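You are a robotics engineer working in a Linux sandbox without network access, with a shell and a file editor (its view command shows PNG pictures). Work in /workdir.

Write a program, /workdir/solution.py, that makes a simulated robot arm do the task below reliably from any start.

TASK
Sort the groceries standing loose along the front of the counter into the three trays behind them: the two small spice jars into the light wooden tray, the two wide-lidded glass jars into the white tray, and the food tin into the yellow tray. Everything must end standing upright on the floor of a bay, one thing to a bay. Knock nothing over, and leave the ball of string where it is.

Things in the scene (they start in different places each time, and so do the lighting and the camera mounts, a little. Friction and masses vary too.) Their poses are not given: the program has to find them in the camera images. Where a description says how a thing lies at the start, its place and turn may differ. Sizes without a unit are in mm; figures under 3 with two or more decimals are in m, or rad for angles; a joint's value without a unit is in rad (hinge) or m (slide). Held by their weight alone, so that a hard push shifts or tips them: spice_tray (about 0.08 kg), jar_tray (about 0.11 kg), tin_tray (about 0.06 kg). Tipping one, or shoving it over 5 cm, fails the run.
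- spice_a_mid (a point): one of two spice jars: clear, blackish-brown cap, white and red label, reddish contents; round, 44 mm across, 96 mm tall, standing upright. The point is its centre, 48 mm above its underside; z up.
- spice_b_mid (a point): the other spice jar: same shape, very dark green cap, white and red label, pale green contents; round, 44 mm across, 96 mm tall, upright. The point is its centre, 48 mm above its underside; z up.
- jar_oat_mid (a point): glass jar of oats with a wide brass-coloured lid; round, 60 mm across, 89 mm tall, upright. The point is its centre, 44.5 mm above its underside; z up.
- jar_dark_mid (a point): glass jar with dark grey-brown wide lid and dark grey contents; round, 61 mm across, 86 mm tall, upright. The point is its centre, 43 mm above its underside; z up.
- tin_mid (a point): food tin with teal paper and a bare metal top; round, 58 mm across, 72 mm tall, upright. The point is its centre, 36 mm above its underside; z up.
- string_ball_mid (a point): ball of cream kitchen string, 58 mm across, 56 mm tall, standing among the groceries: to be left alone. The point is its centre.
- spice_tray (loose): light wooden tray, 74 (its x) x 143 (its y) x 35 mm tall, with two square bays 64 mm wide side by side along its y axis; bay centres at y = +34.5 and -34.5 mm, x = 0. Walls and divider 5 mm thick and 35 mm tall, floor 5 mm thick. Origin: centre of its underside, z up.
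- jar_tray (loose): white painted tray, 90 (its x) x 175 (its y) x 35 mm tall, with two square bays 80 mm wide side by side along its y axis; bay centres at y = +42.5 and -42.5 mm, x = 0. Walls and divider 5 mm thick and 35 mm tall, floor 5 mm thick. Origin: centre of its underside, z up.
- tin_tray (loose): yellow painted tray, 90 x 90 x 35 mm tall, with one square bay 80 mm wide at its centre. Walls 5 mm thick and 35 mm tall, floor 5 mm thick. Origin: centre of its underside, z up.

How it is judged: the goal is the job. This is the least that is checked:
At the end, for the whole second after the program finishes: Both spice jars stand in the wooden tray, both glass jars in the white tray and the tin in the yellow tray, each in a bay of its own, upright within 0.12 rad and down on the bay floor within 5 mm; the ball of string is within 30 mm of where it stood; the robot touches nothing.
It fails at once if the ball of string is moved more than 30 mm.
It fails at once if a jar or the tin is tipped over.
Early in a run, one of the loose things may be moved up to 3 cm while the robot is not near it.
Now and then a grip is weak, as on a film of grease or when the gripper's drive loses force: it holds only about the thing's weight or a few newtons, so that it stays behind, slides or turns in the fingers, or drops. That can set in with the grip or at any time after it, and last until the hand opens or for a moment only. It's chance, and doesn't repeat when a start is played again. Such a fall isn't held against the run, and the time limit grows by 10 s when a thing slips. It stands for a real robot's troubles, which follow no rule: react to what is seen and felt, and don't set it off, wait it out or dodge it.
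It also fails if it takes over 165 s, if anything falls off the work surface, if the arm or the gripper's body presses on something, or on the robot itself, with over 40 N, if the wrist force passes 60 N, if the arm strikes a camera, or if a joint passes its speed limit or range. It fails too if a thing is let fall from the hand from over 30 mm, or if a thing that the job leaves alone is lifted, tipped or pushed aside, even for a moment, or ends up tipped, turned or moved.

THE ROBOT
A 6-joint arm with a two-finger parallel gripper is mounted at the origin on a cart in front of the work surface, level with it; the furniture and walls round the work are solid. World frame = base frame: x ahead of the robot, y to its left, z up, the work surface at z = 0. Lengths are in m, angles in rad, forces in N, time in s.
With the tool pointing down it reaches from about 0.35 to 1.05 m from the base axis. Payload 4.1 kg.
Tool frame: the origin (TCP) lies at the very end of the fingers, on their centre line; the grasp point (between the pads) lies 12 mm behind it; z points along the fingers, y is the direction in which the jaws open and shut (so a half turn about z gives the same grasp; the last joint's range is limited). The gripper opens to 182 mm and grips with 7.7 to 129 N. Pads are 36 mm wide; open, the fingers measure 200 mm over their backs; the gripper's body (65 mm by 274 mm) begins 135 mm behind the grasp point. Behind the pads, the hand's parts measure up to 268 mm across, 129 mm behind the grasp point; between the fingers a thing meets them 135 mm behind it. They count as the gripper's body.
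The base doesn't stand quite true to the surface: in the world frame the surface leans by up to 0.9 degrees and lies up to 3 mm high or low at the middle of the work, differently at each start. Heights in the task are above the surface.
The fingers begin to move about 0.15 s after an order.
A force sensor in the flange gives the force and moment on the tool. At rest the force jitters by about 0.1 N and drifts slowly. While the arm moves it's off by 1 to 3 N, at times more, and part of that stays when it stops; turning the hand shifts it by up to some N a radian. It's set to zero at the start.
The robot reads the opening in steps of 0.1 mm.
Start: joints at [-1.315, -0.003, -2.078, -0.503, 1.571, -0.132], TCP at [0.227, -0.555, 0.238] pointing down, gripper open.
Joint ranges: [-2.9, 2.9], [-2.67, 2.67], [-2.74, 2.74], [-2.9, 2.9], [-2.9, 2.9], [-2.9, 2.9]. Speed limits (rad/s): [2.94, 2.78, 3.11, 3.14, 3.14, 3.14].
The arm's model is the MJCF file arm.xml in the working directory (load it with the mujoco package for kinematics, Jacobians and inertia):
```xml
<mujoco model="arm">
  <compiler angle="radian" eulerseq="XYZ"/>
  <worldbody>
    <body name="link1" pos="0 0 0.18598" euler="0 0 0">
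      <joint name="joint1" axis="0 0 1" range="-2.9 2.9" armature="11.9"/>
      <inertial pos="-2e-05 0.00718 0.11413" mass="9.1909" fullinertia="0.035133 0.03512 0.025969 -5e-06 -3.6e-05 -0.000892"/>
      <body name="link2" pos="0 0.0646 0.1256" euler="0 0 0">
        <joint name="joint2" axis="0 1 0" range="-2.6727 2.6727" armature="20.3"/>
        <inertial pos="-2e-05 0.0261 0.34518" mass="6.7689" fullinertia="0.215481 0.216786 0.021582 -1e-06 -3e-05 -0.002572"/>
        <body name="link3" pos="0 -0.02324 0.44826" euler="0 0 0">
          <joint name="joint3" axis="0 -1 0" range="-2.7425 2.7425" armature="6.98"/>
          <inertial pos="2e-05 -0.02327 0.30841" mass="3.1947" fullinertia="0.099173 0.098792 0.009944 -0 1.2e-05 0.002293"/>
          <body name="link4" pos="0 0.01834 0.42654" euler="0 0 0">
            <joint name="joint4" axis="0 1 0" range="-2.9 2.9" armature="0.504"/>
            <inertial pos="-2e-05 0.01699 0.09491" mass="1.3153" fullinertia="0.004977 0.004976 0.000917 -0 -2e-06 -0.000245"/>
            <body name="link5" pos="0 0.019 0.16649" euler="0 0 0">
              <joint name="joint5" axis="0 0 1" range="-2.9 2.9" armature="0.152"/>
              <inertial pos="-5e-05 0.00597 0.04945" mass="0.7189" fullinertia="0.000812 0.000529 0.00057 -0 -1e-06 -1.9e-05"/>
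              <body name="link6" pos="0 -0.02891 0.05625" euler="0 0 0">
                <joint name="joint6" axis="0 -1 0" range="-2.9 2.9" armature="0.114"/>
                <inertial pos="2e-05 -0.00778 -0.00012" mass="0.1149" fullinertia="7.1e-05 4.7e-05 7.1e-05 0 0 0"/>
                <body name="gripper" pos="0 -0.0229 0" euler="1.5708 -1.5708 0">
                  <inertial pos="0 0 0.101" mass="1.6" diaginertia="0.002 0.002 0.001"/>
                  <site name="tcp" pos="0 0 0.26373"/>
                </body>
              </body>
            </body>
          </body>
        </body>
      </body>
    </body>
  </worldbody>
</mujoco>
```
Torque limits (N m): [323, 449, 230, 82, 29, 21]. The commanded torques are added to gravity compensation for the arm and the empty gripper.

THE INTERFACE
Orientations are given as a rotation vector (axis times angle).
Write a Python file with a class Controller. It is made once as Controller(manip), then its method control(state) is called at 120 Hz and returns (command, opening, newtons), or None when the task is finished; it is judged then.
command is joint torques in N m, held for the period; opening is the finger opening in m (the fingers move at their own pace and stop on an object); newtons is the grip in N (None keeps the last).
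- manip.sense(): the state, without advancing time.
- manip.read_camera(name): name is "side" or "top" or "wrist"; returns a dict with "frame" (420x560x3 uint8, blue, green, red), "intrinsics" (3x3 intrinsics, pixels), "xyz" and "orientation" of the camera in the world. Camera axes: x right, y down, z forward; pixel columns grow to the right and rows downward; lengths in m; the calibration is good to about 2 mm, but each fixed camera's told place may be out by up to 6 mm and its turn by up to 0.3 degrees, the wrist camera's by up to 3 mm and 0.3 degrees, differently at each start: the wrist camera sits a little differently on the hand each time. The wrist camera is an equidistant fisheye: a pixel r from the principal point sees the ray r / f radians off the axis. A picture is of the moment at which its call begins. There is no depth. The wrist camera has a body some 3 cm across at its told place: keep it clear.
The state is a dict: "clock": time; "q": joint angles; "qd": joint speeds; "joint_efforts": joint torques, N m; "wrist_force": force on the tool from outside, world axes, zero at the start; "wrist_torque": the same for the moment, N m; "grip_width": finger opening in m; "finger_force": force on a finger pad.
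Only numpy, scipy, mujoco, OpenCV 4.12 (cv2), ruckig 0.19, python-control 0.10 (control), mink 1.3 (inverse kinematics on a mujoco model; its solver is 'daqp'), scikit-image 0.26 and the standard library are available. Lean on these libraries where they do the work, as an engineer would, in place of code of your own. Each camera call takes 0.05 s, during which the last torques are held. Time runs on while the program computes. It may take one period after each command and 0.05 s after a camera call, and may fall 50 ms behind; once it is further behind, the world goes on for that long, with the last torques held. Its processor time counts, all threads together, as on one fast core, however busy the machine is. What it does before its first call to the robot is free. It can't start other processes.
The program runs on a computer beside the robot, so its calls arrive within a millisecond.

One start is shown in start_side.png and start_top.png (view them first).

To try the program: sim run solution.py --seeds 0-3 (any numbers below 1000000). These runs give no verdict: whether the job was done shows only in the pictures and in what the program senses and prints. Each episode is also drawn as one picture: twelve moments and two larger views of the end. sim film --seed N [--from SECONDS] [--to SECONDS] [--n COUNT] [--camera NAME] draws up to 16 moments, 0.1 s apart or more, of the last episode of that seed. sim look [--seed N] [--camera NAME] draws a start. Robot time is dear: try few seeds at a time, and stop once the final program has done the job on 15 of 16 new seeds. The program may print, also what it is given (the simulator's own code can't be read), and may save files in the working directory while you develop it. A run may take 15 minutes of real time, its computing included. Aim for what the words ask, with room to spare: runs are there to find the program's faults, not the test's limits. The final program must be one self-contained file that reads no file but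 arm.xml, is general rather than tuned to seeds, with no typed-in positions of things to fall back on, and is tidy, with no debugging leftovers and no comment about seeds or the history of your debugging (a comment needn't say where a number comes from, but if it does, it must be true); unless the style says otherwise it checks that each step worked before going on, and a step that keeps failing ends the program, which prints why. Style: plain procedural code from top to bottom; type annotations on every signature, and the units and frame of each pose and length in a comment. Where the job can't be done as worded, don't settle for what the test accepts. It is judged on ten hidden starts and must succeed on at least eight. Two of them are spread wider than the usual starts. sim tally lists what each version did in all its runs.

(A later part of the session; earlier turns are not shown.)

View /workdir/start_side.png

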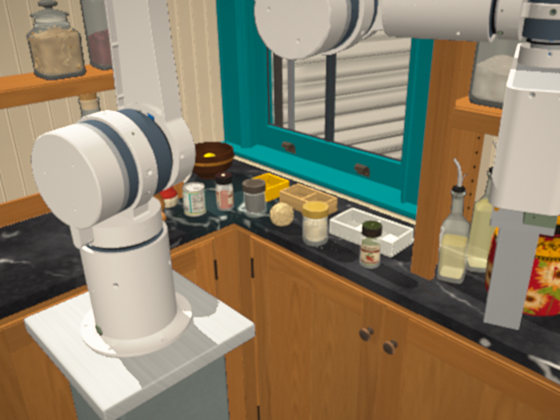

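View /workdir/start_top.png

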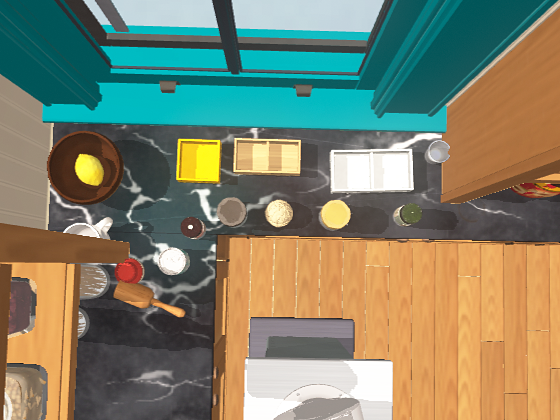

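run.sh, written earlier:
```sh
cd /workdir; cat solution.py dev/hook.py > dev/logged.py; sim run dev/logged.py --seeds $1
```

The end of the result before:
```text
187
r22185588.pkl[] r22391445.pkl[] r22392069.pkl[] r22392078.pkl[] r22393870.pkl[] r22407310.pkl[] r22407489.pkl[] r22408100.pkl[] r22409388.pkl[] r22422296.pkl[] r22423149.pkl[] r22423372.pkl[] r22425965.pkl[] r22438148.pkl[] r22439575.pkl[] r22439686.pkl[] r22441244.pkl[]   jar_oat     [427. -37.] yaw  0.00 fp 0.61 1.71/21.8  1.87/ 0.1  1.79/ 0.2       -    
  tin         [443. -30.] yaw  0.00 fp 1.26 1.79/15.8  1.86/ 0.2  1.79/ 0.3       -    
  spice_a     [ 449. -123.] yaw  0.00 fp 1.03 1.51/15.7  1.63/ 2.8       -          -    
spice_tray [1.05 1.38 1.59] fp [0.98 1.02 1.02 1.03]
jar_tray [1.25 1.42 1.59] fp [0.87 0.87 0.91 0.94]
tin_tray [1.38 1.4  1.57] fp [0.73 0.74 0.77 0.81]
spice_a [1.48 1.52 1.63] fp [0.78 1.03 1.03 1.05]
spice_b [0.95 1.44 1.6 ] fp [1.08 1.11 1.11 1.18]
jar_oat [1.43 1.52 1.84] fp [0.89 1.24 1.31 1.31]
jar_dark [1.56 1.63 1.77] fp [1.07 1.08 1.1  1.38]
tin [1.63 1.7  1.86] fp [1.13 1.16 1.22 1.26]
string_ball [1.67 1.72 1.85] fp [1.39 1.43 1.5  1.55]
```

```bash
cd /workdir; rm dev/runs/*; bash dev/run.sh 1,3,4,5,6,7,8,9 2>&1 || true
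```

```text
seed 1: ran (63.73 s, 5.93 s of it while the program computed)
  peaks (forces smoothed over 0.04 s; joint_speed as a share of its limit): {'wrist_N': 5.36, 'joint_speed': 0.51}
  printed:
    [  6.38] surface [-0.421 -4.646 -4.961] mount [ 1.936 -0.21  -0.235  1.139  0.81   1.863] None
    [ 12.38] line_up tin [ 0.419  0.299  0.054 -0.524  0.   ] -> [ 0.531  0.3    0.058 -0.524  0.   ] room (1.0, 1.0)
    [ 17.46] carry [0, 0, 0, 0, 0, 0, 0, 0, 0, 0]
    [ 18.95] set_down dz -1.1 slide 0 w 0.0568
    [ 20.57] transfer True off [0.6 0.4]
    [ 22.74] line_up jar_oat [ 0.483 -0.048  0.061 -1.396  0.35 ] -> [ 0.585 -0.143  0.066 -0.873  0.35 ] room (1.0, 0.81)
    [ 28.01] carry [0, 0, 0, 0, 0, 0, 2, 0, 0, 0, 0]
    [ 29.51] set_down dz -1.2 slide 0 w 0.0577
    [ 31.10] transfer True off [-1.   0.7]
    [ 32.62] line_up jar_dark [ 0.452  0.081  0.055 -0.698  0.   ] -> [ 0.586 -0.058  0.06  -0.698  0.   ] room (1.0, 0.6)
    [ 37.92] carry [0, 0, 0, 0, 0, 0, 0, 0, 0, 0, 0]
    [ 39.45] set_down dz -1.7 slide 0 w 0.0578
    [ 41.09] transfer True off [ 2.3 -1.7]
    [ 43.16] line_up spice_a [ 0.335  0.303  0.054 -1.222  0.   ] -> [ 0.555  0.169  0.059 -1.222  0.   ] room (1.0, 1.0)
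    [ 48.82] carry [0, 0, 0, 0, 0, 0, 0, 0, 0, 0, 0, 0, 0]
    [ 50.40] set_down dz -2.5 slide 0 w 0.0424
    [ 52.02] transfer True off [ 1.2 -0.3]
    [ 53.85] line_up spice_b [ 0.457 -0.136  0.056 -0.873  0.   ] -> [ 0.562  0.1    0.059 -0.873  0.   ] room (1.0, 1.0)
    [ 58.98] TRAY UNSEEN
    [ 58.98] carry [0, 0, 0, 0, 0, 0, 0, 0, 0, 0, 0, 0, 0]
    [ 60.46] set_down dz 0.0 slide 0 w 0.0424
    [ 62.07] transfer True off [ 0.9 -0.6]
    [ 62.07] all groceries are in their bays
    [ 62.07] /workdir/dev/runs/r22817642.pkl
seed 3: ran (87.99 s, 7.86 s of it while the program computed)
  peaks (forces smoothed over 0.04 s; joint_speed as a share of its limit): {'wrist_N': 5.47, 'joint_speed': 0.51}
  printed:
    [  6.38] surface [-2.132  4.015  6.657] mount [ 1.013  0.507 -0.786  1.248  0.148  2.479] None
    [ 12.15] line_up spice_a [ 0.442  0.273  0.054 -0.175  0.   ] -> [ 0.567  0.146  0.059 -0.175  0.   ] room (0.74, 1.0)
    [ 17.82] carry [0, 0, 0, 0, 0, 0, 0, 0, 0, 0, 0, 0]
    [ 19.65] set_down dz 1.5 slide 0 w 0.0428
    [ 21.25] transfer True off [-1.5 -0.1]
    [ 23.09] line_up tin [0.467 0.068 0.053 0.698 0.   ] -> [0.597 0.267 0.06  0.    0.   ] room (1.0, 1.0)
    [ 29.18] carry [0, 0, 0, 0, 0, 0, 0, 0, 0, 0, 0, 0, 0, 0]
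    [ 31.18] set_down dz 1.0 slide 0 w 0.0567
    [ 32.77] transfer True off [-0.3  1. ]
    [ 34.52] line_up jar_dark [ 0.454  0.183  0.056 -0.873  0.17 ] -> [ 0.564 -0.136  0.06  -0.873  0.17 ] room (1.0, 1.0)
    [ 37.47] jar_dark did not come up with the hand
    [ 39.90] transfer True off [-115.1  232.4]
    [ 43.26] line_up spice_b [ 0.468 -0.207  0.054  1.92  -0.17 ] -> [ 0.568  0.077  0.061  1.92  -0.17 ] room (1.0, 1.0)
    [ 46.35] spice_b did not come up with the hand
    [ 48.78]   moved? spice_b [-1.6  4.7] 1.57
    [ 48.78] transfer True off [-101.3 -279.5]
    [ 52.32]   moved? tin_tray [-13.6  -0. ] 1.43
    [ 52.32] line_up jar_oat [ 0.386  0.329  0.054 -1.047  0.   ] -> [ 0.57  -0.05   0.057 -0.873  0.   ] room (1.0, 1.0)
    [ 58.67] carry [0, 0, 0, 0, 0, 0, 0, 0, 0, 0, 0, 0, 0, 0, 0, 0]
    [ 60.42] set_down dz 2.8 slide 0 w 0.0575
    [ 62.03]   moved? spice_b [ 0.5 -6.1] 1.67
    [ 62.03] transfer True off [ 0.7 -2.2]
    [ 63.81] line_up jar_dark [ 0.454  0.183  0.059 -1.222  0.35 ] -> [ 0.564 -0.136  0.062 -1.222  0.35 ] room (1.0, 0.55)
    [ 69.86] carry [0, 0, 0, 0, 0, 0, 0, 0, 0, 0, 0, 0, 0, 0, 0]
    [ 71.76] set_down dz 1.7 slide 0 w 0.0585
    [ 73.35] transfer True off [-1.   1.1]
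    [ 76.33]   moved? spice_b [0.  5.9] 1.58
    [ 76.92] line_up spice_b [ 0.467 -0.2    0.054  1.92  -0.17 ] -> [ 0.568  0.077  0.061  1.92  -0.17 ] room (1.0, 1.0)
    [ 82.75] carry [0, 0, 0, 0, 0, 0, 0, 0, 0, 0, 0, 0, 0, 0]
    [ 84.73] set_down dz 0.3 slide 0 w 0.0417
    [ 86.34]   moved? spice_b [ 0.8 -4.2] 1.5
    [ 86.34] transfer True off [ 0.7 -5.3]
    [ 86.34] all groceries are in their bays
    [ 86.34] /workdir/dev/runs/r22868813.pkl
seed 4: ran (73.85 s, 6.33 s of it while the program computed)
  peaks (forces smoothed over 0.04 s; joint_speed as a share of its limit): {'wrist_N': 5.03, 'joint_speed': 0.51}
  printed:
    [  6.38] surface [-0.354 -5.521 -4.964] mount [ 0.692  0.649 -0.032 -0.729 -0.224  5.397] None
    [ 12.00] line_up spice_b [ 0.444  0.307  0.054 -0.698  0.   ] -> [ 0.555  0.377  0.058 -1.222  0.   ] room (0.95, 1.0)
    [ 17.03] carry [0, 0, 0, 0, 0, 0, 0, 0, 0, 0, 0]
    [ 18.48] set_down dz -0.2 slide 0 w 0.0424
    [ 20.09] transfer True off [-0.4 -3.1]
    [ 22.54] line_up spice_a [0.468 0.217 0.054 1.047 0.   ] -> [0.55  0.308 0.058 1.047 0.   ] room (1.0, 1.0)
    [ 27.62] carry [0, 0, 0, 0, 0, 0, 0, 2, 2, 0]
    [ 28.93] set_down dz 1.7 slide 0 w 0.0417
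    [ 30.55] transfer True off [ 1.2 -1.2]
    [ 32.48] line_up tin [ 0.461  0.084  0.055 -0.698  0.   ] -> [ 0.581 -0.097  0.06  -0.698  0.   ] room (1.0, 0.83)
    [ 38.01] carry [0, 0, 0, 0, 0, 0, 0, 0, 0, 0, 0, 0]
    [ 39.70] set_down dz -1.0 slide 0 w 0.0568
    [ 41.30] transfer True off [-0.3 -2.1]
    [ 43.63] line_up jar_dark [ 0.487 -0.175  0.056  1.396  0.   ] -> [0.562 0.032 0.059 1.396 0.   ] room (1.0, 0.97)
    [ 46.56] jar_dark did not come up with the hand
    [ 48.64] transfer True off [ -74.7 -206.8]
    [ 51.77] line_up jar_oat [ 0.361  0.305  0.054 -1.047  0.   ] -> [ 0.568  0.117  0.059 -1.047  0.   ] room (1.0, 0.98)
    [ 57.24] carry [0, 0, 0, 0, 0, 0, 0, 0, 0, 0, 0, 0, 0]
    [ 58.74] set_down dz -1.2 slide 0 w 0.0589
    [ 60.35] transfer True off [-0.1 -3.3]
    [ 63.44] line_up jar_dark [ 0.487 -0.174  0.056  1.571  0.   ] -> [0.564 0.033 0.059 1.571 0.   ] room (1.0, 1.0)
    [ 68.97] carry [0, 0, 0, 0, 0, 0, 0, 0, 0, 0, 0, 0]
    [ 70.59] set_down dz 0.2 slide 0 w 0.0580
    [ 72.22] transfer True off [0.7 3.6]
    [ 72.22] all groceries are in their bays
    [ 72.22] /workdir/dev/runs/r22856569.pkl
seed 5: ran (68.53 s, 7.17 s of it while the program computed)
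  peaks (forces smoothed over 0.04 s; joint_speed as a share of its limit): {'wrist_N': 5.05, 'joint_speed': 0.51}
  printed:
    [  6.38] surface [-1.643  8.27   3.769] mount [-0.137  2.853 -0.312 -0.648 -1.44   0.686] None
    [ 12.53] line_up tin [ 0.484  0.104  0.054 -0.524  0.   ] -> [ 0.588  0.107  0.059 -0.349  0.   ] room (1.0, 0.94)
    [ 17.53] carry [0, 0, 0, 0, 0, 0, 0, 0, 0, 0]
    [ 19.02] set_down dz -1.0 slide 0 w 0.0568
    [ 20.63] transfer True off [-0.5  0.5]
    [ 22.38] line_up jar_dark [ 0.405  0.285  0.054 -0.524  0.   ] -> [ 0.563  0.332  0.06  -0.524  0.   ] room (1.0, 1.0)
    [ 27.66] carry [0, 0, 0, 0, 0, 0, 0, 0, 0, 0, 0]
    [ 29.16] set_down dz -1.1 slide 0 w 0.0583
    [ 30.78] transfer True off [ 0.2 -2.7]
    [ 32.42] line_up spice_b [ 0.463  0.182  0.054 -0.698  0.   ] -> [ 0.585 -0.09   0.059 -0.698  0.   ] room (1.0, 0.8)
    [ 38.31] carry [0, 0, 0, 0, 0, 0, 0, 0, 0, 0, 0, 0, 0]
    [ 39.97] set_down dz -3.6 slide 0 w 0.0424
    [ 41.60]   moved? jar_oat [6.5 1.7] 1.5
    [ 41.60] transfer True off [ 0.7 -1.7]
    [ 43.83] line_up spice_a [0.464 0.38  0.054 0.    0.   ] -> [ 0.587 -0.02   0.059  0.     0.   ] room (0.84, 0.64)
    [ 50.36] carry [0, 0, 0, 0, 0, 0, 0, 0, 0, 0, 0, 0, 0, 0, 0, 0]
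    [ 52.52] set_down dz -4.8 slide 0 w 0.0425
    [ 54.16]   moved? spice_a [ 3.8 -1.2] 1.75
    [ 54.16] transfer True off [ 3.8 -1.2]
    [ 56.22]   moved? spice_b [-5.2 -1.1] 1.54
    [ 56.22]   moved? jar_oat [-6.5 -2.3] 1.56
    [ 57.03] line_up jar_oat [ 0.488 -0.214  0.055  1.745 -0.17 ] -> [ 0.555  0.249  0.063  1.745 -0.17 ] room (1.0, 1.0)
    [ 63.45] carry [0, 0, 0, 0, 0, 0, 0, 0, 0, 0, 0, 0, 0, 0, 0, 0, 0]
    [ 65.29] set_down dz 3.4 slide 0 w 0.0575
    [ 66.88] transfer True off [-0.3 -1.4]
    [ 66.88] all groceries are in their bays
    [ 66.88] /workdir/dev/runs/r22847122.pkl
seed 6: ran (74.77 s, 8.04 s of it while the program computed)
  peaks (forces smoothed over 0.04 s; joint_speed as a share of its limit): {'wrist_N': 7.66, 'joint_speed': 0.51}
  printed:
    [  6.38] surface [ 2.813 -4.096  7.496] mount [-0.777 -0.116  1.096  0.594  0.582  3.933] None
    [ 12.54] line_up spice_a [ 0.461 -0.142  0.056 -0.524  0.   ] -> [ 0.569 -0.094  0.061 -0.524  0.   ] room (1.0, 1.0)
    [ 17.93] carry [0, 0, 0, 0, 0, 0, 0, 0, 0, 0, 0, 0]
    [ 19.80] set_down dz -1.1 slide 0 w 0.0419
    [ 21.42] transfer True off [ 2.5 -1.7]
    [ 23.07] line_up jar_oat [0.45  0.193 0.059 0.    0.   ] -> [0.588 0.327 0.064 0.    0.   ] room (1.0, 1.0)
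    [ 26.34] jar_oat did not come up with the hand
    [ 28.76] transfer True off [-136.2  -48.5]
    [ 30.62]   moved? spice_a [-2.7  4. ] 1.69
    [ 30.62] line_up tin [ 0.473 -0.024  0.057  0.     0.   ] -> [0.575 0.106 0.062 0.    0.   ] room (1.0, 1.0)
    [ 35.85] carry [0, 0, 0, 0, 0, 0, 0, 0, 0, 0, 0]
    [ 37.37] set_down dz -1.5 slide 0 w 0.0567
    [ 38.96] transfer True off [-0.3 -0. ]
    [ 40.53] line_up jar_dark [0.451 0.081 0.058 0.    0.   ] -> [0.588 0.241 0.063 0.    0.   ] room (1.0, 1.0)
    [ 46.58] carry [0, 0, 0, 0, 0, 0, 0, 0, 0, 0, 0, 0, 0]
    [ 48.67] set_down dz -1.8 slide 0 w 0.0585
    [ 50.27] transfer True off [-1.3  1. ]
    [ 52.23] line_up spice_b [ 0.364  0.302  0.06  -1.047  0.   ] -> [ 0.568 -0.025  0.062 -1.047  0.   ] room (1.0, 0.97)
    [ 58.45] carry [0, 0, 0, 0, 0, 0, 0, 0, 0, 0, 0, 0, 0, 0, 0, 0]
    [ 60.12] set_down dz 4.7 slide 0 w 0.0417
    [ 61.70] transfer True off [-0.2  0.3]
    [ 63.83] line_up jar_oat [0.449 0.194 0.059 0.698 0.   ] -> [0.589 0.327 0.064 0.698 0.   ] room (1.0, 0.64)
    [ 69.61] carry [0, 0, 0, 0, 0, 0, 0, 0, 0, 0, 0, 0, 0]
    [ 71.69] set_down dz -1.7 slide 0 w 0.0584
    [ 73.28] transfer True off [1.8 1.3]
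    [ 73.28] all groceries are in their bays
    [ 73.28] /workdir/dev/runs/r23001484.pkl
seed 7: ran (64.21 s, 5.96 s of it while the program computed)
  peaks (forces smoothed over 0.04 s; joint_speed as a share of its limit): {'wrist_N': 4.62, 'joint_speed': 0.51}
  printed:
    [  6.38] surface [ 0.244 -7.645 10.02 ] mount [ 0.302 -0.314  0.046  0.529  0.877  5.647] None
    [ 12.29] line_up spice_a [ 0.45  -0.222  0.055  2.094 -0.17 ] -> [ 0.588 -0.136  0.06   2.269 -0.17 ] room (1.0, 0.62)
    [ 17.48] carry [0, 0, 0, 0, 0, 0, 0, 0, 0, 0, 0]
    [ 18.77] set_down dz 2.0 slide 0 w 0.0428
    [ 20.37] transfer True off [-0.1 -1.4]
    [ 21.98] line_up spice_b [ 0.472  0.055  0.06   1.92  -0.35 ] -> [ 0.59  -0.066  0.063  2.094 -0.35 ] room (1.0, 0.75)
    [ 26.96] TRAY UNSEEN
    [ 26.96] carry [0, 0, 0, 0, 0, 0, 0, 0, 0, 0, 0, 0]
    [ 28.57] set_down dz 1.3 slide 0 w 0.0423
    [ 30.15] transfer True off [-0.8 -0.9]
    [ 32.52]   moved? tin_tray [5.4 1.2] 1.24
    [ 32.52] line_up tin [0.454 0.184 0.056 0.    0.   ] -> [0.606 0.307 0.061 0.    0.   ] room (1.0, 0.85)
    [ 38.12] carry [0, 0, 0, 0, 0, 0, 0, 0, 0, 0, 0, 0]
    [ 39.38] set_down dz 2.4 slide 0 w 0.0568
    [ 40.96] transfer True off [1. 2.]
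    [ 43.16] line_up jar_oat [ 0.391  0.327  0.058 -1.571  0.   ] -> [ 0.579  0.06   0.059 -0.524  0.   ] room (1.0, 1.0)
    [ 49.21] carry [0, 0, 0, 0, 0, 0, 0, 0, 2, 2, 0, 0, 0, 0, 0]
    [ 50.52] set_down dz 2.2 slide 0 w 0.0585
    [ 52.12] transfer True off [0.6 0.3]
    [ 53.95] line_up jar_dark [ 0.457  0.389  0.061 -0.698 -0.17 ] -> [ 0.574  0.145  0.063 -2.094 -0.17 ] room (0.96, 0.91)
    [ 59.55] carry [0, 0, 0, 0, 0, 0, 0, 0, 0, 0, 0, 0, 0, 0, 0]
    [ 61.12] set_down dz 1.3 slide 0 w 0.0589
    [ 62.72] transfer True off [ 0.3 -2.3]
    [ 62.72] all groceries are in their bays
    [ 62.72] /workdir/dev/runs/r23018318.pkl
seed 8: ran (66.75 s, 7.04 s of it while the program computed)
  peaks (forces smoothed over 0.04 s; joint_speed as a share of its limit): {'wrist_N': 4.95, 'joint_speed': 0.51}
  printed:
    [  6.38] surface [-0.284 -5.363 -6.349] mount [ 0.156 -0.154 -0.162  0.215  1.348 -0.106] None
    [ 12.78] line_up jar_dark [ 0.45  -0.122  0.056 -0.873  0.   ] -> [ 0.557 -0.126  0.061 -0.873  0.   ] room (1.0, 0.8)
    [ 17.88] carry [0, 0, 0, 0, 0, 0, 0, 0, 0, 0]
    [ 19.31] set_down dz -0.2 slide 0 w 0.0575
    [ 20.94] transfer True off [ 1.1 -1.4]
    [ 22.48]   moved? spice_tray [5.  0.6] 1.21
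    [ 22.48] line_up tin [0.449 0.078 0.055 0.    0.   ] -> [0.57  0.079 0.059 0.    0.   ] room (1.0, 1.0)
    [ 27.82] carry [0, 0, 0, 0, 0, 0, 0, 0, 0, 0]
    [ 29.25] set_down dz -0.1 slide 0 w 0.0567
    [ 30.85]   moved? spice_tray [ 6.1 -0.8] 1.29
    [ 30.85] transfer True off [0.3 0.3]
    [ 33.26] line_up spice_a [ 0.337  0.317  0.054 -1.222  0.   ] -> [0.615 0.344 0.057 0.    0.   ] room (1.0, 0.54)
    [ 39.22] carry [0, 0, 0, 0, 0, 0, 0, 0, 0, 0, 0, 0, 0, 0, 0]
    [ 40.85] set_down dz 0.0 slide 0 w 0.0424
    [ 42.47] transfer True off [ 4.5 -0. ]
    [ 44.19]   moved? spice_tray [-9.1 -1.2] 1.2
    [ 44.19] line_up jar_oat [ 0.45   0.183  0.054 -0.873  0.   ] -> [ 0.561 -0.04   0.06  -0.873  0.   ] room (1.0, 1.0)
    [ 50.11] carry [0, 0, 0, 0, 0, 0, 0, 0, 0, 4, 6, 6, 4]
    [ 51.84] set_down dz 4.8 slide 4 w 0.0572
    [ 53.44] transfer True off [-0.8 -0. ]
    [ 54.99] line_up spice_b [ 0.458 -0.022  0.055  0.     0.   ] -> [0.608 0.274 0.058 0.    0.   ] room (1.0, 0.75)
    [ 60.92]   moved? spice_tray [10.3  1.7] 1.04
    [ 61.90] carry [0, 0, 0, 0, 0, 0, 0, 0, 0, 0, 0, 0, 0, 0, 0, 0, 0, 0]
    [ 63.67] set_down dz 1.3 slide 0 w 0.0424
    [ 65.28] transfer True off [ 0.1 -0.4]
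    [ 65.28] all groceries are in their bays
    [ 65.28] /workdir/dev/runs/r23074613.pkl
seed 9: ran (68.59 s, 6.41 s of it while the program computed)
  peaks (forces smoothed over 0.04 s; joint_speed as a share of its limit): {'wrist_N': 5.12, 'joint_speed': 0.51}
  printed:
    [  6.38] surface [ -1.776   2.863 -10.525] mount [-0.326  1.429 -0.491 -0.356 -1.362  2.543] None
    [ 11.97] line_up jar_dark [0.467 0.08  0.053 0.    0.   ] -> [0.565 0.147 0.058 0.    0.   ] room (1.0, 1.0)
    [ 17.35] carry [0, 0, 0, 2, 0, 0, 0, 0, 2, 0]
    [ 18.84] set_down dz -1.1 slide 0 w 0.0583
    [ 20.48] transfer True off [2.2 0.7]
    [ 22.59] line_up tin [ 0.449  0.386  0.053 -0.698 -0.17 ] -> [ 0.552  0.285  0.059 -0.698 -0.17 ] room (1.0, 1.0)
    [ 27.77] carry [0, 0, 0, 0, 0, 0, 0, 0, 0, 0, 0]
    [ 29.32] set_down dz -2.0 slide 0 w 0.0568
    [ 30.93]   moved? jar_dark [-3.6  2.5] 1.67
    [ 30.93] transfer True off [ 2.1 -2.7]
    [ 33.22] line_up jar_oat [ 0.46  -0.124  0.055 -0.698  0.   ] -> [ 0.572  0.063  0.059 -0.698  0.   ] room (1.0, 1.0)
    [ 38.33] TRAY UNSEEN
    [ 38.33] carry [0, 0, 0, 0, 0, 0, 0, 0, 0, 0, 0, 0]
    [ 40.06] set_down dz -0.6 slide 0 w 0.0585
    [ 41.67] transfer True off [ 0.3 -0.5]
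    [ 43.20] line_up spice_a [ 0.456  0.211  0.057 -0.698  0.35 ] -> [ 0.599 -0.134  0.066 -0.698  0.35 ] room (1.0, 0.75)
    [ 49.29] carry [0, 0, 0, 0, 0, 0, 0, 0, 0, 0, 0, 0, 0, 0, 0, 0]
    [ 51.53] set_down dz -3.8 slide 0 w 0.0427
    [ 53.12] transfer True off [-0.3 -0. ]
    [ 55.57] line_up spice_b [ 0.334  0.342  0.053 -1.222 -0.17 ] -> [ 0.595 -0.066  0.063  2.269 -0.17 ] room (0.47, 0.59)
    [ 63.08] TRAY UNSEEN
    [ 63.08] carry [0, 0, 0, 0, 0, 0, 0, 0, 0, 0, 0, 0, 0, 0, 0, 0, 0, 0, 0, 0, 0, 0, 0, 0]
    [ 65.49] set_down dz -5.5 slide 0 w 0.0428
    [ 67.10] transfer True off [0.2 2.3]
    [ 67.10] all groceries are in their bays
    [ 67.10] /workdir/dev/runs/r23098959.pkl
seed 1 drawn, picture: /workdir/pics/film_29_1.png
seed 3 drawn, picture: /workdir/pics/film_29_3.png
seed 4 drawn, picture: /workdir/pics/film_29_4.png
seed 5 drawn, picture: /workdir/pics/film_29_5.png
seed 6 drawn, picture: /workdir/pics/film_29_6.png
seed 7 drawn, picture: /workdir/pics/film_29_7.png
seed 8 drawn, picture: /workdir/pics/film_29_8.png
seed 9 drawn, picture: /workdir/pics/film_29_9.png
8 run
```

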